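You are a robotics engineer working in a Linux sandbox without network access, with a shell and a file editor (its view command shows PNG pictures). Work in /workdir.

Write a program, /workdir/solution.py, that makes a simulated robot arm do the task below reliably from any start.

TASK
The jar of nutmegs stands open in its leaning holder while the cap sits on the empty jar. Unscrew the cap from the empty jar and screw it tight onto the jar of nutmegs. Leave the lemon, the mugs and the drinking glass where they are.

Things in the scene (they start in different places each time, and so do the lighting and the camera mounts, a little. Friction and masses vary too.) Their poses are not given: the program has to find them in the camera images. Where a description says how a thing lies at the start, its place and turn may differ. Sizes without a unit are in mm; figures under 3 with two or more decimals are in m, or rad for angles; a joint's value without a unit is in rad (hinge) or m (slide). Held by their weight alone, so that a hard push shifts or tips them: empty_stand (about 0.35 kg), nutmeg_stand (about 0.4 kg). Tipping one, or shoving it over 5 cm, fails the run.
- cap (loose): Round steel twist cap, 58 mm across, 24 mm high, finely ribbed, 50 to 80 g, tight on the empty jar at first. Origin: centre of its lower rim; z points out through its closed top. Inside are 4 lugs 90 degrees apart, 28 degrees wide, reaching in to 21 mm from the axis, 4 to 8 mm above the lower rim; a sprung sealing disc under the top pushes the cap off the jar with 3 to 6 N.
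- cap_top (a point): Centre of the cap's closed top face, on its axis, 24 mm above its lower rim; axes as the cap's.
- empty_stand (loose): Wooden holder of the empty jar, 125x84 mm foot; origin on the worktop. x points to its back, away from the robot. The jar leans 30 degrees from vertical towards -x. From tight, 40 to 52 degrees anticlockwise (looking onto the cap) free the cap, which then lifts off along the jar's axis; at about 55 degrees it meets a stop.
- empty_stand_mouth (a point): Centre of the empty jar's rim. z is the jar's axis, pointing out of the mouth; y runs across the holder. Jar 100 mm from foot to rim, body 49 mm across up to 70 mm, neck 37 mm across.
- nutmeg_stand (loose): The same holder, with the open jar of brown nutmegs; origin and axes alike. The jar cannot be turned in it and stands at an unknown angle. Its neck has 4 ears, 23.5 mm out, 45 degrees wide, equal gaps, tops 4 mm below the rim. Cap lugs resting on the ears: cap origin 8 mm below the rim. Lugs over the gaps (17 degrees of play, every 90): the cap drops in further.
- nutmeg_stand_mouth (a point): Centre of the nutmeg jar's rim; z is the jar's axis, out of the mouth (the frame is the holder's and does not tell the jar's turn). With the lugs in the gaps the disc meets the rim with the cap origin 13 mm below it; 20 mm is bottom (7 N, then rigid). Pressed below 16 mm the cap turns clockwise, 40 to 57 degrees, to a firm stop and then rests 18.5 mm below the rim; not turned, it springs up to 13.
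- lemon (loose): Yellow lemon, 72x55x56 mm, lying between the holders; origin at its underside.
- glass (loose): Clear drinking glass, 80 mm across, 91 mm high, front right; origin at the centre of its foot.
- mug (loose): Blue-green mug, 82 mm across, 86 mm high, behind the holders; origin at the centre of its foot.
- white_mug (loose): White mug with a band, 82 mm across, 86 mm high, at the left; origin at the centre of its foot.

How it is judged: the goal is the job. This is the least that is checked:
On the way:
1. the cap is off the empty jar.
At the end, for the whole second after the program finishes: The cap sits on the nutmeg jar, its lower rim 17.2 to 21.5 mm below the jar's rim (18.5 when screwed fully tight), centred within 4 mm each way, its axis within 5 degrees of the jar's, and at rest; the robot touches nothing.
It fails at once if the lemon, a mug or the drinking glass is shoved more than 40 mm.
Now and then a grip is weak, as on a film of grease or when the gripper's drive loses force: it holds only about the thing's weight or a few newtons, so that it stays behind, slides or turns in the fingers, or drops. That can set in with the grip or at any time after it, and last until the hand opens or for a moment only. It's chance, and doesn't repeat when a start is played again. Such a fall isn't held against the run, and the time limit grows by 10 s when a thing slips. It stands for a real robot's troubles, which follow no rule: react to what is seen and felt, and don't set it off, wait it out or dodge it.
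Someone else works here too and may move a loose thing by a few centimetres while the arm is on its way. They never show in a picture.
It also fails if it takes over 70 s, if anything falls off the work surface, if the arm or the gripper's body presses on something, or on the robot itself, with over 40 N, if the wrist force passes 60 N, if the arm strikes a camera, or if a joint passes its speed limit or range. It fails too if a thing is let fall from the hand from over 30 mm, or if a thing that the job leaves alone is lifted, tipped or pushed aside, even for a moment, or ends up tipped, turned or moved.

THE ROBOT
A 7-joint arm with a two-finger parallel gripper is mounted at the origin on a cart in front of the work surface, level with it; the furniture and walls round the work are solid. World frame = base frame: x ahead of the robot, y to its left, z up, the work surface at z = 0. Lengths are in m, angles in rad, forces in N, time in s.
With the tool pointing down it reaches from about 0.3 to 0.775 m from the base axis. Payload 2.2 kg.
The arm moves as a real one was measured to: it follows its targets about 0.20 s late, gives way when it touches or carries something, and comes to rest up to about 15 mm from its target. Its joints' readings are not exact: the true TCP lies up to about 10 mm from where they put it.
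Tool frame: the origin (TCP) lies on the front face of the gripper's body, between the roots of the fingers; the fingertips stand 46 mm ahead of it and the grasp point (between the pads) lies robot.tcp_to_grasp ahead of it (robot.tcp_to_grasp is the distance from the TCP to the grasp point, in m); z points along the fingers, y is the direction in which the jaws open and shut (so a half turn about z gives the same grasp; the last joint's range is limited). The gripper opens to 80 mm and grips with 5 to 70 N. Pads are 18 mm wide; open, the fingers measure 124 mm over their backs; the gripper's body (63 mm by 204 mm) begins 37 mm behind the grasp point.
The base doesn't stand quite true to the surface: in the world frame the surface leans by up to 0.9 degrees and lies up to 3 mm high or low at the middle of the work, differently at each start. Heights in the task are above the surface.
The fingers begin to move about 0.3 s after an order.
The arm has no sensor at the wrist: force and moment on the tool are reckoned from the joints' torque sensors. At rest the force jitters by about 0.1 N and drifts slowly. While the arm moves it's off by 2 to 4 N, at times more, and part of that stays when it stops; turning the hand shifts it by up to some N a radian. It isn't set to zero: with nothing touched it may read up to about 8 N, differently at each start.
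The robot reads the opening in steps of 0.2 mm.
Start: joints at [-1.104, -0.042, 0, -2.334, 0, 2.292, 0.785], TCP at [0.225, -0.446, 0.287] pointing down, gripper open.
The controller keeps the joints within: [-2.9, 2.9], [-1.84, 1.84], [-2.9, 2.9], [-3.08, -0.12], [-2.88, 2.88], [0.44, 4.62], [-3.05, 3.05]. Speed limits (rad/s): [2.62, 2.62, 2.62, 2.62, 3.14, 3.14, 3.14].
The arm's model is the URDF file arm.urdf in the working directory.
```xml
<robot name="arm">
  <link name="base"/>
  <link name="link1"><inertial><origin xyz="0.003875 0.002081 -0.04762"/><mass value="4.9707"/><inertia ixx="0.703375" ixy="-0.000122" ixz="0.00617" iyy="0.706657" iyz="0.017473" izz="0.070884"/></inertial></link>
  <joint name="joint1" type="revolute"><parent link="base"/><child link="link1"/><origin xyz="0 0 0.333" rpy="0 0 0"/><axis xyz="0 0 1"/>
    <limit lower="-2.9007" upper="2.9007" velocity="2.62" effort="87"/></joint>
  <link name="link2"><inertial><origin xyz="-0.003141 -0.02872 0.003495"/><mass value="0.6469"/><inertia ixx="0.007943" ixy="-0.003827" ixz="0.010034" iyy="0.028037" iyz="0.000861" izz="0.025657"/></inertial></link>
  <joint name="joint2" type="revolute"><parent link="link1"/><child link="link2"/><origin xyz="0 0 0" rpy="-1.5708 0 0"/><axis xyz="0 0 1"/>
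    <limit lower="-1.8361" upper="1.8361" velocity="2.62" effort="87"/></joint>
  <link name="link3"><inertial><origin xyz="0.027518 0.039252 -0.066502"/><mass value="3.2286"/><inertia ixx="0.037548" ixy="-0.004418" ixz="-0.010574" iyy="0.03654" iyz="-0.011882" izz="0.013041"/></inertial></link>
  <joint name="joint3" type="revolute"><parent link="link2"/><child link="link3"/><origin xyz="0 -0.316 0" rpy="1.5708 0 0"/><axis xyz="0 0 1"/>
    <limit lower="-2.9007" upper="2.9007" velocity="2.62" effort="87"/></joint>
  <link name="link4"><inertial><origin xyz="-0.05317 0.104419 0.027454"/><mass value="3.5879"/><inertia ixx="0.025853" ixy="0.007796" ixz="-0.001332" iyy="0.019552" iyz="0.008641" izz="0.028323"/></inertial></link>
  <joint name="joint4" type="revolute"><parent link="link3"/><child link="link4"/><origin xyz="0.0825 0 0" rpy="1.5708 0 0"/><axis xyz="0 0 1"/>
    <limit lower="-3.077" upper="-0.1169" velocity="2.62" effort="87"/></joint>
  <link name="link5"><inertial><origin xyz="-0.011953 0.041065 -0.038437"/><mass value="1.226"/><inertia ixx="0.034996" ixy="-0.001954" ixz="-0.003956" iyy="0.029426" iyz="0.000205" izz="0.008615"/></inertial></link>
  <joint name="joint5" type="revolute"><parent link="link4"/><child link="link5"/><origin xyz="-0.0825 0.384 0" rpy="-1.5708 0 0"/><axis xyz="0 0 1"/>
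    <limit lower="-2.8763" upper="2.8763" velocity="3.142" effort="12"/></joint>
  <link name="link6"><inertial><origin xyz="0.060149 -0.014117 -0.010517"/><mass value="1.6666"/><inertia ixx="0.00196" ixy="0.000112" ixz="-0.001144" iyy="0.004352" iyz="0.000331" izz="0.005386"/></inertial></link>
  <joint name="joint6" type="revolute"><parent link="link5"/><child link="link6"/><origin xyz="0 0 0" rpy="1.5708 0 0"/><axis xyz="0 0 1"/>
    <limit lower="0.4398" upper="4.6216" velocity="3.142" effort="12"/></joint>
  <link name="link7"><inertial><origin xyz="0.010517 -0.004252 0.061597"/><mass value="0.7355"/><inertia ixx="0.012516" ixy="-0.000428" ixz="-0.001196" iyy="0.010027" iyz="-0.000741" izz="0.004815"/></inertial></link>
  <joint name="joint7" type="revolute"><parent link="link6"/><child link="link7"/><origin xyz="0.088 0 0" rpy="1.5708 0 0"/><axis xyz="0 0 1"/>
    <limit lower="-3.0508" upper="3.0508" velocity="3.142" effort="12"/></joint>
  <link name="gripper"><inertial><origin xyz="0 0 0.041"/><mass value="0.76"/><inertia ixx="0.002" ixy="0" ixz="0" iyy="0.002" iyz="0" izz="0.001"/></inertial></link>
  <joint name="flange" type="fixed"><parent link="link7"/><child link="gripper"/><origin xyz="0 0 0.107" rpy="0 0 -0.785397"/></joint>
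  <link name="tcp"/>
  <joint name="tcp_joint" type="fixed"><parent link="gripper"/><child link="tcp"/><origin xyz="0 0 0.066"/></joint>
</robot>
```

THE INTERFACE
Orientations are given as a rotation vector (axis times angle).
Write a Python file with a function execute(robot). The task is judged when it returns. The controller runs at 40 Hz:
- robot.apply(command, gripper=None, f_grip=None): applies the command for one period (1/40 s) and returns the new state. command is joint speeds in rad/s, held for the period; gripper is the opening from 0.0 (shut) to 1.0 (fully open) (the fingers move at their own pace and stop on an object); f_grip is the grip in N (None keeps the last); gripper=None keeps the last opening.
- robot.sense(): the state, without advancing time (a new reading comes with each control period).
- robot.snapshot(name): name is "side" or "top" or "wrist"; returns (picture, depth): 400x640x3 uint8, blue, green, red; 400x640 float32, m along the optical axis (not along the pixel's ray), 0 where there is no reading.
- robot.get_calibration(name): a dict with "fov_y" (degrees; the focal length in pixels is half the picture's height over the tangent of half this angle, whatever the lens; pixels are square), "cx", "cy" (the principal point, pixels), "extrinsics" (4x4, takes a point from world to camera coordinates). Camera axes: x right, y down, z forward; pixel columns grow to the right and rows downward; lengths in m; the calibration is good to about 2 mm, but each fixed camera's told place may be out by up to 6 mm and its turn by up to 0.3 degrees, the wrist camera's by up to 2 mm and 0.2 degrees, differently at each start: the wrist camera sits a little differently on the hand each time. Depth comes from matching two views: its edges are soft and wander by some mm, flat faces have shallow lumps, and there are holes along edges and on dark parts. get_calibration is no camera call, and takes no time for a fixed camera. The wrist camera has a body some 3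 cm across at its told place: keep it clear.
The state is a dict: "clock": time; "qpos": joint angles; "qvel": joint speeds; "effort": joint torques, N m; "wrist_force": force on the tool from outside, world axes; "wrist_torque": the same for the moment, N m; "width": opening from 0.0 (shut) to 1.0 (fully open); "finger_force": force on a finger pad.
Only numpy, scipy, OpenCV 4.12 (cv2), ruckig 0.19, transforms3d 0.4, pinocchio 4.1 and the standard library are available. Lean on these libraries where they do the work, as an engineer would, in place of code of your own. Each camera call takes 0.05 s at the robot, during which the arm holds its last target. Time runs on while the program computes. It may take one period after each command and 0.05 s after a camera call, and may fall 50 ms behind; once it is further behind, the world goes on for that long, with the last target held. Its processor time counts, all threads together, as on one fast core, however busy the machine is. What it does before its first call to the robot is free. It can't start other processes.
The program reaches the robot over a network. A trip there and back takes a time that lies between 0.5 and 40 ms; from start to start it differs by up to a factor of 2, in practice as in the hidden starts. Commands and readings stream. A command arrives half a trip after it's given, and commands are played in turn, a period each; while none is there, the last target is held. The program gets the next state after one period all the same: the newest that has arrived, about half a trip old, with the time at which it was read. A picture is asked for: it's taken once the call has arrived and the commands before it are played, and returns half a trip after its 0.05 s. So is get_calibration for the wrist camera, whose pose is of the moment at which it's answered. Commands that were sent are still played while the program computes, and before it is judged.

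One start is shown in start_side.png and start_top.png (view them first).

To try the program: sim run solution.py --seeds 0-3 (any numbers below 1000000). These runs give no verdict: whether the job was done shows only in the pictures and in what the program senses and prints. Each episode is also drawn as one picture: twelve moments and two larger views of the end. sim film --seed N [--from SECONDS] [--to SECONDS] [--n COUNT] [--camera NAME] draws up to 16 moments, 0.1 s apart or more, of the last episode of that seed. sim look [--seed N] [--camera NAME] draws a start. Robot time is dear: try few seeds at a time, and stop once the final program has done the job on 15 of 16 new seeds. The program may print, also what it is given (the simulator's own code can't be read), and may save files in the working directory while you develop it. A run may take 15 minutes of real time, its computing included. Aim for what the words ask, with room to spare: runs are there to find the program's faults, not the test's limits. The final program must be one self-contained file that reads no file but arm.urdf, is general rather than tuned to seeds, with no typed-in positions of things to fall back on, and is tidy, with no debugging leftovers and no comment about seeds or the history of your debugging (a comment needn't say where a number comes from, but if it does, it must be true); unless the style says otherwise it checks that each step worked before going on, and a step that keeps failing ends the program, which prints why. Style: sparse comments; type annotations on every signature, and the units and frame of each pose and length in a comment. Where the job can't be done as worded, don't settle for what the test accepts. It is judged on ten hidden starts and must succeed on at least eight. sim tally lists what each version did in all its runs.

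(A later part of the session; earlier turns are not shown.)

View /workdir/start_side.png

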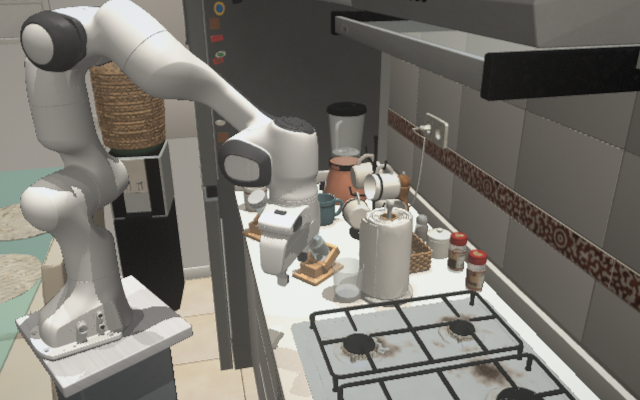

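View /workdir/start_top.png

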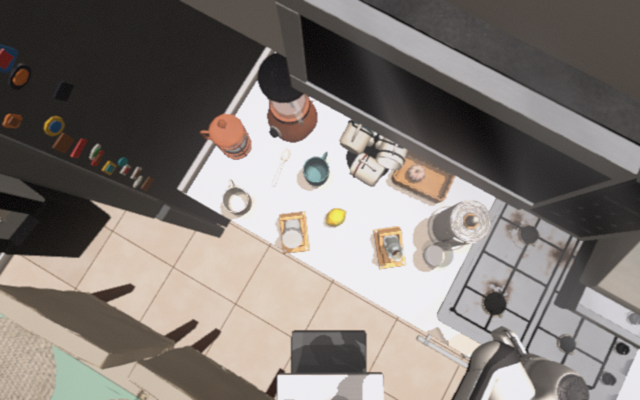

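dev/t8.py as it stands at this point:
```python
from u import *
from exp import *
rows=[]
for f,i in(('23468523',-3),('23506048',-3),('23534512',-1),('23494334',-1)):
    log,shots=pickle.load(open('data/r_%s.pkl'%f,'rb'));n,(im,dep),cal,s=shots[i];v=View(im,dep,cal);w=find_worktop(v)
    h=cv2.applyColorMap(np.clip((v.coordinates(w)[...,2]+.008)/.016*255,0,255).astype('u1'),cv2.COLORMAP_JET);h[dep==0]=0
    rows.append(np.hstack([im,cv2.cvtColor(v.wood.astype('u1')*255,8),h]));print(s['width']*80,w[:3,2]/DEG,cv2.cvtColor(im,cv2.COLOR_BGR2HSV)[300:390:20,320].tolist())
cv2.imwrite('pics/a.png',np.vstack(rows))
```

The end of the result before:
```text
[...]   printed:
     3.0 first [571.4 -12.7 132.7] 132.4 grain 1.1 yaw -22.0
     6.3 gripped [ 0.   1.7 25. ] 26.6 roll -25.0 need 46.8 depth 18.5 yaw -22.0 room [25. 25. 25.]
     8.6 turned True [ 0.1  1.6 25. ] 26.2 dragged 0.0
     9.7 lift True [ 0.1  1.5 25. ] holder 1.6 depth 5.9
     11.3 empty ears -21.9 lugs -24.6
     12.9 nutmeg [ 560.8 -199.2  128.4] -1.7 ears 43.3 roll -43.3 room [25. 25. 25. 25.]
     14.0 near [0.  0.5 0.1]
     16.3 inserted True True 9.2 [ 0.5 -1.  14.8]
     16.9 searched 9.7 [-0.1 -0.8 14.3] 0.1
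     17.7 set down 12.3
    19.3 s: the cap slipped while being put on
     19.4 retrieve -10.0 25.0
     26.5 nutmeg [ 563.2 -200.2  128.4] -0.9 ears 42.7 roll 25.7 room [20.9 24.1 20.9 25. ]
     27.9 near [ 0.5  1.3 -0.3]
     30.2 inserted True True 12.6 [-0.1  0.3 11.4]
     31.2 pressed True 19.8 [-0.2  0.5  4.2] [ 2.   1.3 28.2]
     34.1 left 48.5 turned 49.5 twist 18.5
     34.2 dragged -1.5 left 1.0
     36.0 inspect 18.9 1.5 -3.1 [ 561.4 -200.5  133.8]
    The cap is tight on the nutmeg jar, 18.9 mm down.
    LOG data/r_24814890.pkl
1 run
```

```bash
cd /workdir; grep -c DBG solution.py; sim run solution.py --seeds 100-107
```

```bash
cd /workdir; sed -n '/^FLIP/,$p' solution.py
```

```text
0
seed 100: ran (24.72 s, 0.78 s of it while the program computed)
  peaks (forces smoothed over 0.04 s; joint_speed as a share of its limit): {'wrist_N': 8.15, 'joint_speed': 0.61}
  printed:
    The cap is tight on the nutmeg jar, 19.5 mm down.
seed 101: ran (24.68 s, 0.74 s of it while the program computed)
  peaks (forces smoothed over 0.04 s; joint_speed as a share of its limit): {'wrist_N': 9.75, 'joint_speed': 0.6}
  printed:
    The cap is tight on the nutmeg jar, 18.6 mm down.
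seed 102: ran (24.46 s, 0.73 s of it while the program computed)
  peaks (forces smoothed over 0.04 s; joint_speed as a share of its limit): {'wrist_N': 6.41, 'joint_speed': 0.62}; upsets: ['nutmeg_stand was moved 26 mm at 12.4 s']
  printed:
    The cap is tight on the nutmeg jar, 19.3 mm down.
seed 103: ran (23.84 s, 0.68 s of it while the program computed)
  peaks (forces smoothed over 0.04 s; joint_speed as a share of its limit): {'wrist_N': 8.98, 'joint_speed': 0.59}; upsets: ['nutmeg_stand was moved 18 mm at 1.6 s']
  printed:
    The cap is tight on the nutmeg jar, 18.4 mm down.
seed 104: ran (23.77 s, 0.81 s of it while the program computed)
  peaks (forces smoothed over 0.04 s; joint_speed as a share of its limit): {'wrist_N': 7.4, 'joint_speed': 0.62}
  printed:
    The cap is tight on the nutmeg jar, 18.9 mm down.
seed 105: ran (24.78 s, 0.73 s of it while the program computed)
  peaks (forces smoothed over 0.04 s; joint_speed as a share of its limit): {'wrist_N': 8.22, 'joint_speed': 0.6}; upsets: ['nutmeg_stand was moved 29 mm at 13.3 s']
  printed:
    The cap is tight on the nutmeg jar, 19.2 mm down.
seed 106: ran (23.58 s, 0.75 s of it while the program computed)
  peaks (forces smoothed over 0.04 s; joint_speed as a share of its limit): {'wrist_N': 9.51, 'joint_speed': 0.62}
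  printed:
    The cap is tight on the nutmeg jar, 19.0 mm down.
seed 107: ran (23.82 s, 0.78 s of it while the program computed)
  peaks (forces smoothed over 0.04 s; joint_speed as a share of its limit): {'wrist_N': 8.15, 'joint_speed': 0.62}
  printed:
    The cap is tight on the nutmeg jar, 19.1 mm down.
seed 100 drawn, picture: /workdir/pics/film_61_100.png
seed 101 drawn, picture: /workdir/pics/film_61_101.png
seed 102 drawn, picture: /workdir/pics/film_61_102.png
seed 103 drawn, picture: /workdir/pics/film_61_103.png
seed 104 drawn, picture: /workdir/pics/film_61_104.png
seed 105 drawn, picture: /workdir/pics/film_61_105.png
seed 106 drawn, picture: /workdir/pics/film_61_106.png
seed 107 drawn, picture: /workdir/pics/film_61_107.png
8 run
```

```text
FLIP = np.diag([1.0, -1.0, -1.0, 1.0])  # the tool's frame in that of a jar it points into
FREE_TURN = 46.5 * DEG  # from tight to the middle of the gaps
STOP_ANGLE = -3.5 * DEG  # of the lugs from the ears' middles when the cap is at its stop
STOP_TORQUE = 0.13  # N m
DEPTH_IN_GAPS = DEPTH_ON_EARS + 0.003  # m
# Heights (m) of the TCP over the cap's top face, along its axis.
SURVEY_HEIGHT, HOVER_HEIGHT, GRIP_HEIGHT = 0.115, 0.07, 0.025
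TRAVEL_HEIGHT = 0.24  # m, z of the TCP in the base frame
# Places of the held cap from which to see a jar's mouth: depth (m), offset (m) towards the camera's side, tilt.
FAR_VIEWS = ((-0.07, -0.035, 0.0), (-0.09, -0.04, 12 * DEG), (-0.125, -0.04, 20 * DEG))
NEAR_VIEW = (-0.03, -0.025, 0.0)
# Lower and upper corners (m) from the TCP, z back up the tool: body, body while viewing, camera, fingers.
HAND_BOXES = np.array([[[-0.032, -0.102, 0.0], [0.032, 0.102, 0.2]],
                       [[-0.067, -0.102, 0.045], [0.032, 0.102, 0.2]],
                       [[0.0, -0.025, 0.025], [0.095, 0.025, 0.2]],
                       [[-0.012, -0.062, -0.046], [0.012, 0.062, 0.0]]])
ROLLS = np.arange(-180, 181, 5) * DEG
MAX_TRIES = 5

Step = Callable[[], Any]


def over(frame: Array, height: float, roll: float) -> Array:
    """TCP pose on the frame's z, `height` (m) out and pointing in."""
    return frame @ turn(roll) @ shift(z=height) @ FLIP


def distance(a: Array, b: Array) -> float:
    """Between the origins of two poses (m)."""
    return float(np.linalg.norm(a[:3, 3] - b[:3, 3]))


def along(frame: Array, length: float) -> Array:
    """Base-frame translation by `length` (m) along the frame's z."""
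    return shift(*frame[:3, 2] * length)


def find_obstacles(view: View) -> Array:
    """Points (m, base frame) that fill the space under whatever the overhead view shows standing."""
    height = np.where(view.valid, view.coordinates(find_worktop(view))[..., 2], np.float32(0))
    points = view.points[(height > 0.025) & (height < 0.35) & (np.abs(cv2.medianBlur(height, 5) - height) < 0.02)]
    size = np.array([0.006, 0.006, 0.015])
    cells = np.unique(np.round(points / size).astype(int), axis=0)
    cells = np.vstack([cells - [0, 0, k] for k in range(24)])
    cells = cells[cells[:, 2] > 0]
    return cells[np.unique(cells @ [1 << 20, 1 << 10, 1], return_index=True)[1]] * size


def nearby_points(view: View) -> Array:
    """Points (m, base frame) on the surfaces that a wrist view shows beyond the fingers and a held cap."""
    smooth = cv2.morphologyEx(view.depth, cv2.MORPH_GRADIENT, np.ones((7, 7))) < 0.008
    use = smooth & (view.depth > 0.13) & (view.depth < 0.4) & (view.points[..., 2] > 0.03)
    return view.points[::8, ::8][use[::8, ::8]]


class Job:
    """What is known of the scene, and the steps of the job. Each step returns the one that follows."""

    def __init__(self, arm: Arm) -> None:
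        self.arm = arm
        self.view = self.overview = arm.look("top")
        jars = find_holders(self.overview)
        if len(jars) < 2:
            raise Failure("the two holders were not found")
        self.empty, self.nutmeg = jars  # poses of the jars' mouths
        self.first_places = [jar[:3, 3].copy() for jar in jars]  # m, base frame
        self.obstacles = find_obstacles(self.overview)
        self.held = FLIP @ shift(z=-GRIP_HEIGHT)  # pose of the cap's top in the tool frame
        self.grain = 0.0  # angle of the brush marks in `held`
        self.tight_grain = 0.0  # angle of the brush marks on the empty jar at the start
        self.tight_height: float | None = None  # m: of the cap's top over the worktop at the start
        self.lugs: float | None = None  # angle of the lugs from the brush marks
        self.ears = 0.0  # angle of the ears on the nutmeg jar
        self.extra_turn = 0.0  # added to FREE_TURN once the cap has been found caught
        self.loose = np.eye(4)  # pose of the top of a cap that is to be picked up again
        self.resume: Step = self.approach  # where to go on after a setback

    def run(self) -> None:
        step: Step | None = self.approach
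        tries: Counter[Step] = Counter()
        while step is not None:
            tries[step] += 1
            if tries[step] > MAX_TRIES:
                raise Failure(f"the step '{step.__name__}' keeps failing")
            try:
                step = step()
            except Setback as setback:
                print(f"{self.arm.state['clock']:.1f} s: {setback}")
                step = self.resume

    # Choosing the hand's roll

    def roll_on(self, frame: Array) -> float:
        return angle_about(frame, self.arm.goal[:3, 0])

    def room(self, frame: Array) -> Array:
        """Clearance (m, at most 0.025) of the hand at each of ROLLS while it grips a cap at `frame`."""
        points = self.obstacles
        for place in self.first_places:
            if np.linalg.norm(place - frame[:3, 3]) < 0.06:
                points = points[np.linalg.norm(points[:, :2] - place[:2], axis=1) > 0.06]
        points = local(frame @ shift(z=GRIP_HEIGHT), np.vstack([points, nearby_points(self.view)]))
        radius = np.hypot(points[:, 0], points[:, 1])
        points = points[(radius > 0.045) & (radius < 0.15) & (points[:, 2] > -0.07)]
        room = np.full(len(ROLLS), 0.025)
        for index, roll in enumerate(ROLLS if len(points) else []):
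            turned = (points @ turn(roll)[:3, :3])[:, None]
            outside = np.maximum(HAND_BOXES[:, 0] - turned, turned - HAND_BOXES[:, 1])
            gap = np.linalg.norm(np.maximum(outside, 0), axis=2) + np.minimum(outside.max(axis=2), 0)
            room[index] = min(room[index], gap.min())
        room[np.abs(self.arm.solve(over(frame, GRIP_HEIGHT, 0.0))[6] - ROLLS) > 2.6] = -1.0
        return room

    def choose_roll(self, frame: Array, sweep: float, start: float | None = None, options: Array = ROLLS) -> float:
        """The roll over `frame` with the most room to reach it from `start` and then turn by `sweep`."""
        room = self.room(frame)

        def merit(roll: float) -> float:
            ends = [roll, roll + sweep, roll if start is None else start]
            least = np.interp(np.linspace(min(ends), max(ends), 30), ROLLS, room, -1, -1).min()
            return least - 0.004 * np.abs(ends[:2]).max()

        return float(max(options, key=merit))

    # Seeing the cap

    def see_cap(self, guess: Array, reach: float = 0.08, tilt: float = 35 * DEG) -> tuple[Array, float] | None:
        """Pose of the cap's top within `reach` (m) of `guess`, whose x it keeps, and its brush marks' angle."""
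        for _ in range(3):
            self.view = self.arm.look()
            top = find_cap(self.view, guess, reach, tilt)
            grain = None if top is None else cap_grain(self.view, top)
            if grain is not None:
                return top, grain
        return None if top is None else (top, self.grain + angle_about(top, self.arm.tcp[:3, 0]))

    def cap_on(self, jar: Array) -> tuple[Array, float, float]:
        """See the cap at a jar: the pose of its top, its depth (m) and the angle of its brush marks."""
        seen = self.see_cap(jar)
        if seen is None:
            self.resume = self.search
            raise Setback("the cap is not on the jar")
        top = frame_on(seen[0][:3, 2], seen[0][:3, 3], jar[:3, 0])
        height = local(find_worktop(self.view), top[:3, 3])[2]
        if self.tight_height is None:
            self.tight_height = height
        depth = DEPTH_TIGHT - (height - self.tight_height) / np.cos(LEAN)
        top = upright(top) if depth > DEPTH_IN_GAPS else top
        return top, depth, seen[1] + angle_about(top, seen[0][:3, 0])

    def check_hold(self) -> bool:
        """Measure the cap in the hand anew; True if it has not slipped and the grip has its force."""
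        expected = self.arm.tcp @ self.held
        seen = self.see_cap(expected, 0.03, 40 * DEG) if self.arm.width > 0.04 else None
        if seen is None:
            if self.arm.width > 0.04 and np.nanmedian(self.view.relief(expected, 0.018, 0.001)[0]) > -0.02:
                return False
            self.resume = self.search
            raise Setback("the cap has left the hand")
        held = np.linalg.inv(self.arm.tcp) @ seen[0]
        firm = (distance(held, self.held) < 0.0015 and held[:3, 2] @ self.held[:3, 2] > np.cos(4 * DEG)
                and abs(wrap(seen[1] - self.grain, np.pi)) < 2.5 * DEG)
        self.held, self.grain = held, seen[1]
        return firm and self.arm.gripping

    def see_mouth(self, jar: Array) -> tuple[Array, float]:
        """Look past the held cap at an open jar: the pose of its mouth and the angle of its ears."""
        arm, roll = self.arm, self.roll_on(jar)
        for place in FAR_VIEWS:
            arm.line(self.carrying(jar, roll, *place), 0.12)
            arm.settle(0.002)
            self.check_hold()
            found = find_mouth(self.view, jar, arm.tcp @ self.held @ shift(z=-CAP_HEIGHT - 0.008))
            if found is not None:
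                return found
        raise Setback("the jar's mouth was not found")

    # Handling the cap

    def carrying(self, jar: Array, roll: float, depth: float, aside: float = 0.0, tilt: float = 0.0) -> Array:
        """TCP pose that has the held cap at `depth` (m) on `jar`, `aside` (m) towards the camera's side."""
        return jar @ turn(roll) @ shift(aside, 0.0, CAP_HEIGHT - depth) @ turn(tilt, "y") @ np.linalg.inv(self.held)

    def depth_on(self, jar: Array) -> float:
        """Depth (m) of the held cap on `jar`."""
        return CAP_HEIGHT - local(jar, (self.arm.tcp @ self.held)[:3, 3])[2]

    def cap_roll(self, jar: Array) -> float:
        return angle_about(jar, (self.arm.tcp @ self.held)[:3, 0])

    def turning(self) -> Callable[[float], Array]:
        """TCP poses that turn the held cap about its own axis from where it is now."""
        cap, tool = self.arm.goal @ self.held, np.linalg.inv(self.held)
        return lambda angle: cap @ turn(angle) @ tool

    def turn_left(self, grain: float) -> float:
        """Clockwise turn to the stop for a cap whose brush marks lie at `grain` on the nutmeg jar."""
        return (grain + self.lugs - self.ears - STOP_ANGLE + 15 * DEG) % EAR_PITCH - 15 * DEG

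    def guarded(self, goal: Array, speed: float) -> bool:
        """Move in to the TCP pose `goal` at `speed` (m/s); False if something was met on the way."""
        arm, resting = self.arm, self.arm.force
        return not arm.line(goal, speed, lambda: (resting - arm.force) @ goal[:3, 2] > 6.0)

    def grasp(self, top: Array, roll: float, height: float = GRIP_HEIGHT) -> Array:
        """Close on the cap whose top is near `top`, the TCP `height` (m) over it; returns that pose as last seen."""
        arm = self.arm
        for _ in range(4):
            arm.line(over(top, HOVER_HEIGHT, roll))
            arm.settle(0.002)
            seen = self.see_cap(top)
            if seen is None:
                self.resume = self.search
                raise Setback("the cap is not where it was")
            top, moved = seen[0], distance(seen[0], top)
            if moved > 0.008:
                continue
            if self.guarded(over(top, height, roll), 0.06):
                arm.settle()
                seen = self.see_cap(top)
                if seen is not None and distance(seen[0], top) < 0.004:
                    break
            self.withdraw()
        else:
            raise Setback("the hand could not be brought round the cap")
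        self.held, self.grain = np.linalg.inv(arm.tcp) @ seen[0] @ turn(roll), seen[1] - roll
        arm.touching, arm.opening = True, 0.0
        arm.hold(2.0, lambda: arm.width < 2 * CAP_RADIUS + 0.002)
        arm.hold(0.2)
        arm.relax()
        if abs(arm.width - 2 * CAP_RADIUS) > 0.005 or not arm.gripping:
            self.release()
            raise Setback("the fingers did not close firmly on the cap")
        self.check_hold()
        return seen[0]

    def withdraw(self) -> None:
        self.arm.relax()
        self.arm.line(self.arm.goal @ shift(z=GRIP_HEIGHT - HOVER_HEIGHT))
        self.arm.touching = False
        self.arm.settle(0.002)

    def open_hand(self) -> None:
        self.arm.relax()
        self.arm.press(np.zeros(3), 0.15)
        self.arm.opening = 1.0
        if not self.arm.hold(2.5, lambda: self.arm.width > 0.076):
            raise Failure("the hand does not open")

    def release(self) -> None:
        self.open_hand()
        self.withdraw()

    def set_down(self, jar: Array) -> None:
        """Let go of a cap that may not be locked, with its disc unloaded: loaded, it throws the cap off."""
        arm = self.arm
        arm.relax()
        arm.press(-1.5 * jar[:3, 2], 0.15)
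        arm.line(along(jar, self.depth_on(jar) - DEPTH_SPRUNG + 0.001) @ arm.goal, 0.015)
        arm.hold(0.25)
        self.release()

    def back_off(self) -> None:
        """Take the cap clear of the nutmeg jar for another try."""
        arm = self.arm
        arm.relax()
        arm.press(np.zeros(3), 0.1)
        arm.line(along(self.nutmeg, self.depth_on(self.nutmeg) + 0.05) @ arm.goal, 0.06)
        arm.touching = False
        self.resume = self.align

    def rise(self) -> None:
        self.arm.line(shift(z=max(0.0, TRAVEL_HEIGHT - self.arm.goal[2, 3])) @ self.arm.goal, 0.15)

    def survey(self, jar: Array) -> None:
        self.arm.swing(self.arm.solve(over(jar, SURVEY_HEIGHT, self.choose_roll(jar, FREE_TURN))))
        self.arm.settle(0.003)

    # The steps

    def approach(self) -> Step:
        for _ in range(2):
            self.survey(self.empty)
            if self.see_cap(self.empty) is not None:
                top, _, self.tight_grain = self.cap_on(self.empty)
                self.empty = top @ shift(z=DEPTH_TIGHT - CAP_HEIGHT)
                self.nutmeg[2, 3] = self.empty[2, 3]
                return self.unscrew
            self.empty, self.nutmeg = self.nutmeg, self.empty
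        raise Failure("no cap was seen on either jar")

    def unscrew(self) -> Step:
        arm, self.resume = self.arm, self.unscrew
        top, depth, grain = self.cap_on(self.empty)
        if depth < DEPTH_IN_GAPS:
            self.loose = top
            return self.retrieve
        wanted = self.tight_grain + FREE_TURN + self.extra_turn
        locked = depth > DEPTH_SPRUNG + 0.002
        roll = self.choose_roll(top, locked * wrap(wanted - grain, np.pi), self.roll_on(top))
        jar = self.empty = upright(self.grasp(top, roll)) @ shift(z=depth - CAP_HEIGHT)
        if locked:
            yaw = holder_yaw(self.view, jar[:3, 3], heading(jar), 10 * DEG)
            needed = wrap(wanted - self.grain - self.cap_roll(jar), np.pi)
            arm.press(-2.0 * (jar[:3, 2] + UP), 0.2)
            turned = self.turning()
            arm.follow(lambda s: turned(s * needed), 0.5 + abs(needed) / 0.6)
            arm.hold(0.15)
            firm = self.check_hold()
            dragged = holder_yaw(self.view, jar[:3, 3], yaw, 40 * DEG) - yaw
            if not firm or abs(dragged) > 5 * DEG:
                self.set_down(jar)
                raise Setback("the holder turned with the cap" if firm else "the cap slipped while being unscrewed")
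        holder = holder_points(self.view, jar)
        arm.relax()
        arm.press(np.zeros(3), 0.1)
        seated = arm.goal
        arm.line(along(jar, self.depth_on(jar) - 0.005) @ seated, 0.03)
        arm.hold(0.15)
        firm = self.check_hold()
        lifted = displacement(holder, holder_points(self.view, jar))
        if lifted > 0.005:
            arm.line(seated, 0.03)
            arm.hold(0.15)
            self.set_down(jar)
            self.extra_turn = 5 * DEG if self.extra_turn <= 0 else -5 * DEG
            raise Setback("the cap was still caught on the jar")
        if not firm:
            self.set_down(jar)
            raise Setback("the cap slipped while being lifted")
        arm.line(along(jar, 0.02) @ arm.goal)
        arm.touching = False
        return self.carry

    def carry(self) -> Step:
        arm, self.resume = self.arm, self.carry
        if self.lugs is None:
            self.empty, ears = self.see_mouth(self.empty)
            self.lugs = ears + EAR_PITCH / 2 - (self.tight_grain + FREE_TURN + self.extra_turn)
        elif arm.goal[2, 3] < TRAVEL_HEIGHT - 0.03:
            self.rise()
        roll = self.choose_roll(self.nutmeg, -FREE_TURN - 10 * DEG)
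        arm.swing(arm.solve(self.carrying(self.nutmeg, roll, *FAR_VIEWS[0])))
        return self.align

    def align(self) -> Step:
        arm, self.resume = self.arm, self.align
        jar, self.ears = self.see_mouth(self.nutmeg)
        self.nutmeg = jar

        def to_gaps(roll: float) -> float:
            return roll + wrap(self.ears + EAR_PITCH / 2 - self.lugs - self.grain - roll, EAR_PITCH)

        options = to_gaps(0.0) + np.arange(-1, 3) * EAR_PITCH
        roll = self.choose_roll(jar, -FREE_TURN - 10 * DEG, self.roll_on(jar), options)
        arm.line(self.carrying(jar, roll, *NEAR_VIEW))
        arm.settle(0.001)
        self.check_hold()
        found = fit_mouth(self.view, jar, self.ears)
        if found is not None and distance(found[0], jar) < 0.006:
            jar = self.nutmeg = found[0]
            holder = holder_points(self.view, jar)
            for _ in range(2):
                arm.line(self.carrying(jar, to_gaps(roll), -0.008), 0.08)
                arm.settle()
                if self.check_hold():
                    break
            if displacement(holder, holder_points(self.view, jar)) < 0.004:
                return self.insert
        self.back_off()
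        raise Setback("the nutmeg jar has moved")

    def insert(self) -> Step:
        arm, jar = self.arm, self.nutmeg
        roll, holder = self.cap_roll(jar), holder_points(self.view, jar)

        def in_gaps() -> bool:
            return self.depth_on(jar) > DEPTH_IN_GAPS

        def feeling(s: float) -> Array:
            circle = 0.003 * np.sin(np.pi * s) * np.array([np.cos(20 * s), np.sin(20 * s)])
            return self.carrying(jar @ shift(*circle), roll + 16 * DEG * np.sin(2 * np.pi * s), DEPTH_SPRUNG)

        arm.touching = True
        self.guarded(self.carrying(jar, roll, DEPTH_SPRUNG), 0.03)
        arm.hold(0.1)
        firm = self.check_hold()
        still = displacement(holder, holder_points(self.view, jar)) < 0.005
        if still and not in_gaps():
            arm.press(-1.5 * jar[:3, 2], 0.2)
            arm.follow(feeling, 4.0, in_gaps)
            arm.hold(0.1)
            firm = self.check_hold() and firm
            if in_gaps():
                self.ears += self.turn_left(self.cap_roll(jar) + self.grain) - (EAR_PITCH / 2 - STOP_ANGLE)
        if still and not firm and self.depth_on(jar) > DEPTH_ON_EARS - 0.002:
            self.resume = self.inspect
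            self.set_down(jar)
            raise Setback("the cap slipped while being put on")
        if not (still and in_gaps()):
            self.back_off()
            raise Setback("the cap did not go onto the jar")
        return self.tighten

    def tighten(self) -> Step:
        arm, jar, self.resume = self.arm, self.nutmeg, self.inspect
        arm.relax()
        start, rest = arm.goal, DEPTH_BOTTOM - self.depth_on(jar)
        for fraction in smooth_ramp(0.8, arm.DT):
            arm.push = -4.0 * fraction * (jar[:3, 2] + UP)  # partly downwards, so that the holder does not slide
            arm.step(arm.inverse(along(jar, -rest * fraction) @ start, arm.reference))
        arm.hold(0.2)
        firm = self.check_hold()
        depth = self.depth_on(jar)
        if depth > DEPTH_BOTTOM + 0.005:
            self.back_off()
            raise Setback("the cap missed the jar")
        if not firm or depth < DEPTH_TIGHT - 0.0015:
            self.set_down(jar)
            raise Setback("the cap could not be pressed home" if firm else "the cap slipped while being pressed")

        left, turned = self.turn_left(self.cap_roll(jar) + self.grain), self.turning()
        yaw = holder_yaw(self.view, jar[:3, 3], heading(jar), 10 * DEG)
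        angle = max(0.0, left - 7 * DEG)
        arm.follow(lambda s: turned(-s * angle), 0.4 + angle / 0.6)
        while angle < left + 10 * DEG and not (angle > left + DEG and arm.twist > STOP_TORQUE):
            angle += 7 * DEG * arm.DT
            arm.step(arm.inverse(turned(-angle), arm.reference))
        arm.hold(0.1)
        if not self.check_hold():
            self.set_down(jar)
            raise Setback("the cap slipped while being tightened")
        dragged = holder_yaw(self.view, jar[:3, 3], yaw, 20 * DEG) - yaw
        if dragged < -4 * DEG:  # the holder went round with the cap, so this is where the stop is
            self.ears += self.turn_left(self.cap_roll(jar) + self.grain - dragged * np.cos(LEAN))
        self.release()
        return self.inspect

    def inspect(self) -> Step | None:
        """Finish if the cap sits tight on the nutmeg jar, else take hold of it again."""
        self.resume = self.inspect
        top, depth, grain = self.cap_on(self.nutmeg)
        if depth < DEPTH_IN_GAPS or self.lugs is None:
            self.loose = top
            return self.retrieve
        left = self.turn_left(grain)
        if depth > DEPTH_TIGHT - 0.002 and left < 6 * DEG:
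            print(f"The cap is tight on the nutmeg jar, {depth * 1000:.1f} mm down.")
            return None
        roll = self.choose_roll(top, -left - 10 * DEG, self.roll_on(top))
        self.nutmeg = upright(self.grasp(top, roll)) @ shift(z=depth - CAP_HEIGHT)
        return self.tighten

    def search(self) -> Step:
        """Look for a lost cap on the nearer jar, then on the worktop, then on the other jar."""
        arm, self.resume = self.arm, self.search
        self.open_hand()
        arm.line(arm.goal @ shift(z=-0.03))
        arm.touching = False
        near, far = sorted([(self.empty, self.unscrew), (self.nutmeg, self.inspect)],
                           key=lambda place: distance(place[0], arm.goal))
        arm.line(over(near[0], SURVEY_HEIGHT, self.roll_on(near[0])))
        arm.settle(0.003)
        if self.see_cap(near[0]) is not None:
            return near[1]
        arm.swing(arm.home)
        arm.hold(0.2)
        view = arm.look("top")
        self.obstacles = find_obstacles(view)
        for place in find_fallen_cap(view, self.overview):
            guess = shift(*place)
            arm.swing(arm.solve(over(guess, TRAVEL_HEIGHT - place[2], self.choose_roll(guess, 0.0))))
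            arm.settle(0.003)
            seen = self.see_cap(guess, 0.05)
            if seen is not None and local(find_worktop(self.view), seen[0][:3, 3])[2] > CAP_HEIGHT - 0.004:
                self.loose = seen[0]
                self.obstacles = self.obstacles + (self.loose[:3, 3] - place) * [1, 1, 0]
                return self.retrieve
        self.survey(far[0])
        if self.see_cap(far[0]) is not None:
            return far[1]
        raise Failure("the cap is lost, or does not lie with its top up")

    def retrieve(self) -> Step:
        """Pick up the cap where it lies loose with its top up."""
        arm, top, self.resume = self.arm, self.loose, self.search
        roll = self.choose_roll(top, 0.0)
        if top[2, 3] < MOUTH_HEIGHT / 2 and np.interp(roll, ROLLS, self.room(top)) < 0.0:
            raise Failure("the fallen cap lies too close to other things to be gripped")
        arm.line(over(top, max(SURVEY_HEIGHT, local(top, arm.goal[:3, 3])[2]), roll))
        top = self.grasp(top, roll, GRIP_HEIGHT + 0.003)
        arm.line(along(top, 0.015) @ arm.goal, 0.04)
        arm.hold(0.15)
        if not self.check_hold():
            arm.line(along(top, self.depth_on(top) - CAP_HEIGHT) @ arm.goal, 0.04)
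            self.release()
            self.resume = self.retrieve
            raise Setback("the cap slipped while being picked up")
        arm.line(along(top, 0.015) @ arm.goal)
        arm.touching = False
        self.rise()
        return self.carry


def execute(robot: Any) -> None:
    cv2.setNumThreads(1)
    model = pin.buildModelFromUrdf("arm.urdf")
    try:
        Job(Arm(robot, model)).run()
    except Failure as failure:
        print(f"Stopped: {failure}")
```

```bash
cd /workdir; sim run solution.py --seeds 108-115 | grep -v drawn; python3 - <<'E'
import cv2,glob,numpy as np
fs=[glob.glob('pics/film_*_%d.png'%s)[0] for s in range(100,116)]
for k in (0,1):
    t=[]
    for s,f in list(enumerate(fs,100))[8*k:8*k+8]:
        im=cv2.imread(f)[675:];t.append(cv2.putText(cv2.resize(im,None,fx=.8,fy=.8,interpolation=cv2.INTER_AREA),str(s),(5,50),0,1,(0,0,255),2))
    cv2.imwrite('pics/end%d.png'%k,np.vstack([np.hstack(t[i:i+2]) for i in range(0,8,2)]))
E
```

View /workdir/pics/end0.png

View /workdir/pics/end1.png

```text
seed 108: ran (24.73 s, 0.78 s of it while the program computed)
  peaks (forces smoothed over 0.04 s; joint_speed as a share of its limit): {'wrist_N': 8.03, 'joint_speed': 0.52}; upsets: ['nutmeg_stand was moved 27 mm at 13.1 s']
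  printed:
    The cap is tight on the nutmeg jar, 18.8 mm down.
seed 109: ran (30.47 s, 0.72 s of it while the program computed)
  peaks (forces smoothed over 0.04 s; joint_speed as a share of its limit): {'wrist_N': 8.33, 'joint_speed': 0.58}
  printed:
    11.5 s: the cap slipped while being unscrewed
    The cap is tight on the nutmeg jar, 18.8 mm down.
seed 110: ran (29.78 s, 0.77 s of it while the program computed)
  peaks (forces smoothed over 0.04 s; joint_speed as a share of its limit): {'wrist_N': 7.63, 'joint_speed': 0.57}
  printed:
    11.6 s: the cap slipped while being unscrewed
    The cap is tight on the nutmeg jar, 19.3 mm down.
seed 111: ran (24.37 s, 0.7 s of it while the program computed)
  peaks (forces smoothed over 0.04 s; joint_speed as a share of its limit): {'wrist_N': 9.44, 'joint_speed': 0.57}
  printed:
    The cap is tight on the nutmeg jar, 19.2 mm down.
seed 112: ran (24.76 s, 0.67 s of it while the program computed)
  peaks (forces smoothed over 0.04 s; joint_speed as a share of its limit): {'wrist_N': 7.87, 'joint_speed': 0.6}
  printed:
    The cap is tight on the nutmeg jar, 18.9 mm down.
seed 113: ran (25.04 s, 0.69 s of it while the program computed)
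  peaks (forces smoothed over 0.04 s; joint_speed as a share of its limit): {'wrist_N': 8.43, 'joint_speed': 0.6}
  printed:
    The cap is tight on the nutmeg jar, 19.4 mm down.
seed 114: ran (24.93 s, 0.74 s of it while the program computed)
  peaks (forces smoothed over 0.04 s; joint_speed as a share of its limit): {'wrist_N': 8.43, 'joint_speed': 0.56}
  printed:
    The cap is tight on the nutmeg jar, 19.3 mm down.
seed 115: ran (24.22 s, 0.77 s of it while the program computed)
  peaks (forces smoothed over 0.04 s; joint_speed as a share of its limit): {'wrist_N': 8.75, 'joint_speed': 0.6}
  printed:
    The cap is tight on the nutmeg jar, 19.0 mm down.
8 run
```

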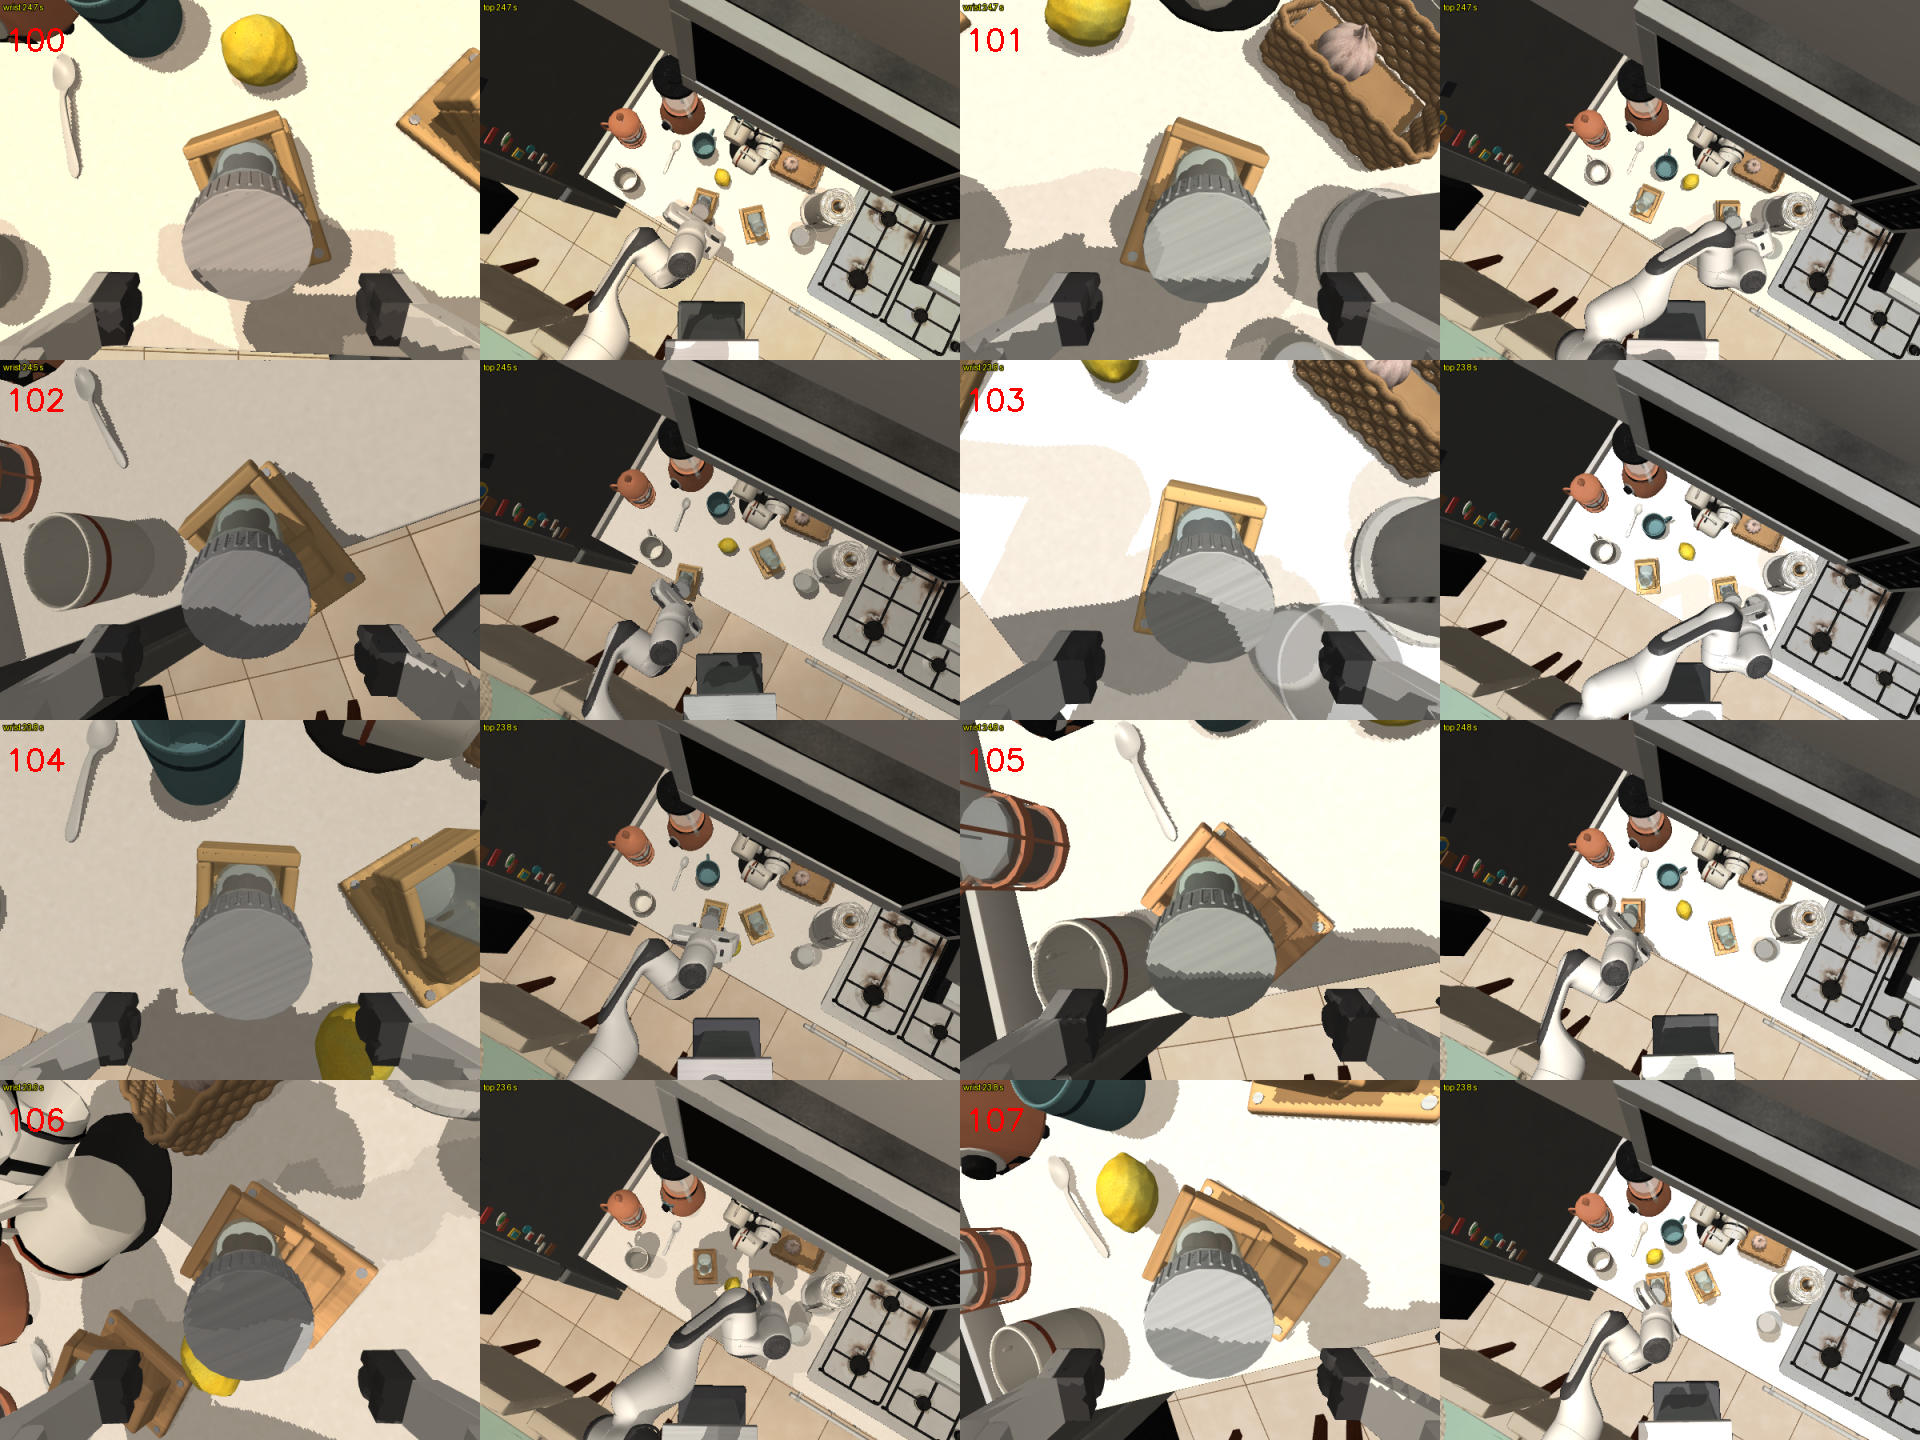

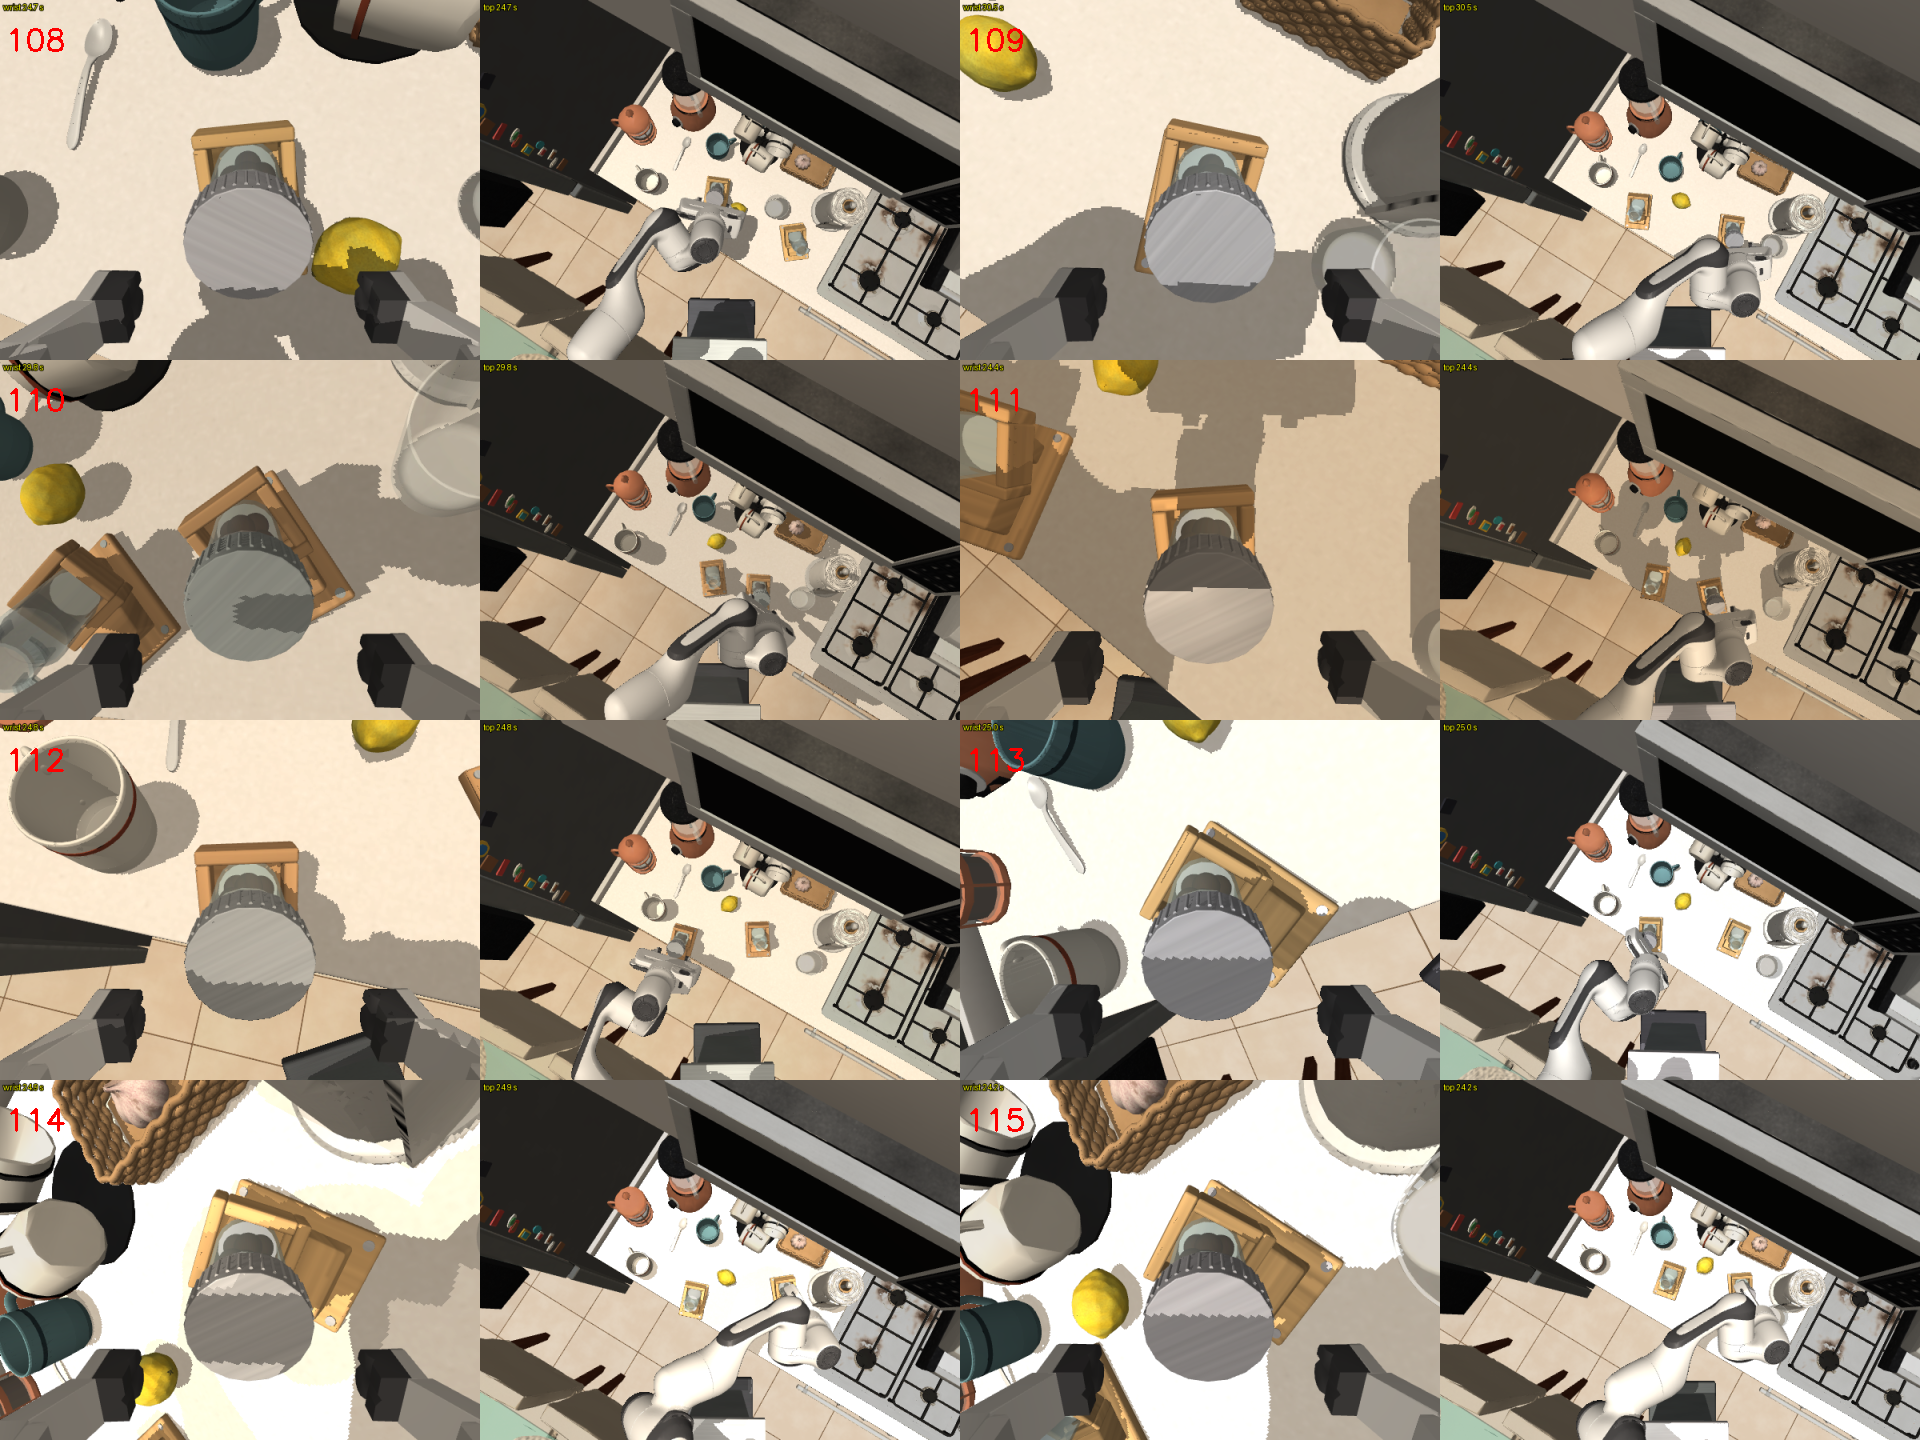

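```bash
cd /workdir; for s in 104 105 106 108 109 110 112 114; do sim film --seed $s --camera top --n 2 >/dev/null; done; python3 - <<'E'
import cv2,glob,numpy as np
t=[]
for s in (104,105,106,108,109,110,112,114):
    im=cv2.imread(sorted(glob.glob('pics/part_*_%d.png'%s))[-1]);print(im.shape,end='');w=im.shape[1]//2 if im.shape[1]/im.shape[0]<4 else im.shape[1]//4
    a,b=im[:,:w],im[:,w:2*w];h=a.shape[0]
    o=np.dstack([cv2.cvtColor(a,6),cv2.cvtColor(a,6),cv2.cvtColor(b,6)])[int(.3*h):int(.78*h),int(.25*w):int(.78*w)]
    t.append(cv2.putText(cv2.resize(o,(480,330),interpolation=cv2.INTER_CUBIC),str(s),(5,25),0,.8,(0,255,0),2))
cv2.imwrite('pics/a.png',np.vstack([np.hstack(t[:4]),np.hstack(t[4:])]))
E
sim tally solution.py
```

View /workdir/pics/a.png

```text
(450, 1200, 3)(450, 1200, 3)(450, 1200, 3)(450, 1200, 3)(450, 1200, 3)(450, 1200, 3)(450, 1200, 3)(450, 1200, 3)version 1, dev/probe.py: 4 runs, on seeds 0-3; peak wrist force 0 N, highest fall 0 mm, largest shift of a thing to be left alone 0 mm
version 2, dev/probe2.py: 2 runs, on seeds 0-1; peak wrist force 2 N, highest fall 0 mm, largest shift of a thing to be left alone 0 mm
version 3, dev/probe.py: 12 runs, on seeds 4-15; peak wrist force 0 N, highest fall 0 mm, largest shift of a thing to be left alone 0 mm
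version 4, dev/run_exp.py: 21 runs, on seeds 0-3,5-21; peak wrist force 9 N, highest fall 840 mm, largest shift of a thing to be left alone 0 mm
version 5, dev/h_lug.py: 2 runs, on seeds 22; peak wrist force 10 N, highest fall 0 mm, largest shift of a thing to be left alone 0 mm
version 6, dev/h_lat.py: 1 runs, on seeds 23; peak wrist force 8 N, highest fall 0 mm, largest shift of a thing to be left alone 0 mm
version 7, dev/h_press.py: 1 runs, on seeds 24; peak wrist force 7 N, highest fall 0 mm, largest shift of a thing to be left alone 0 mm
version 8, dev/h_drop.py: 6 runs, on seeds 25-28; peak wrist force 8 N, highest fall 871 mm, largest shift of a thing to be left alone 4 mm
version 9, dev/h_lat.py: 1 runs, on seeds 23; peak wrist force 8 N, highest fall 0 mm, largest shift of a thing to be left alone 0 mm
version 10, dev/h_move.py: 2 runs, on seeds 29-30; peak wrist force 9 N, highest fall 0 mm, largest shift of a thing to be left alone 0 mm
version 11, dev/h_ears.py: 1 runs, on seeds 31; peak wrist force 9 N, highest fall 0 mm, largest shift of a thing to be left alone 0 mm
version 12, solution.py as it stands: 16 runs, on seeds 100-115; peak wrist force 10 N, highest fall 0 mm, largest shift of a thing to be left alone 0 mm
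```

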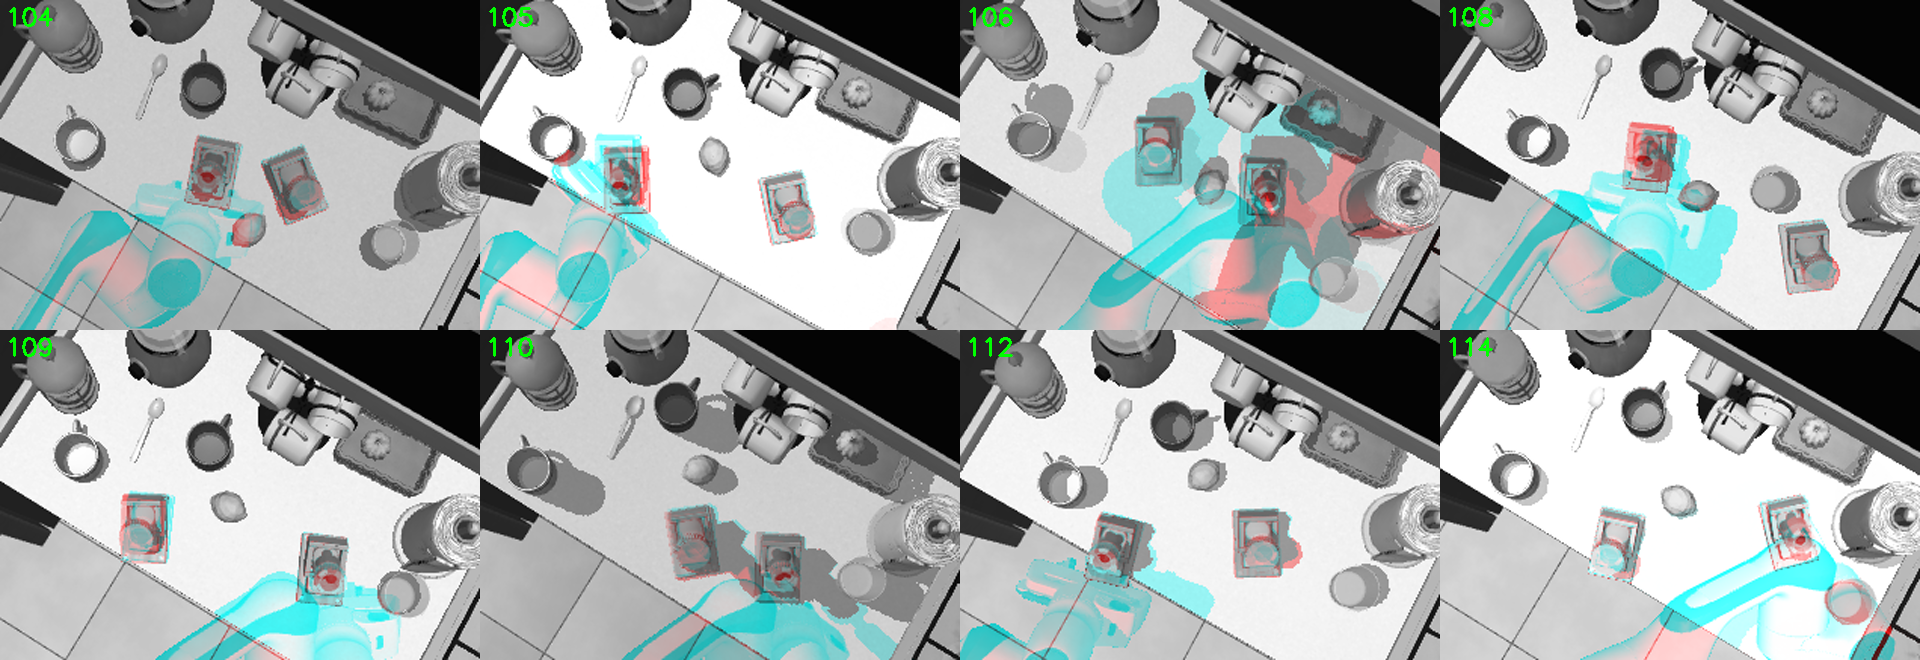

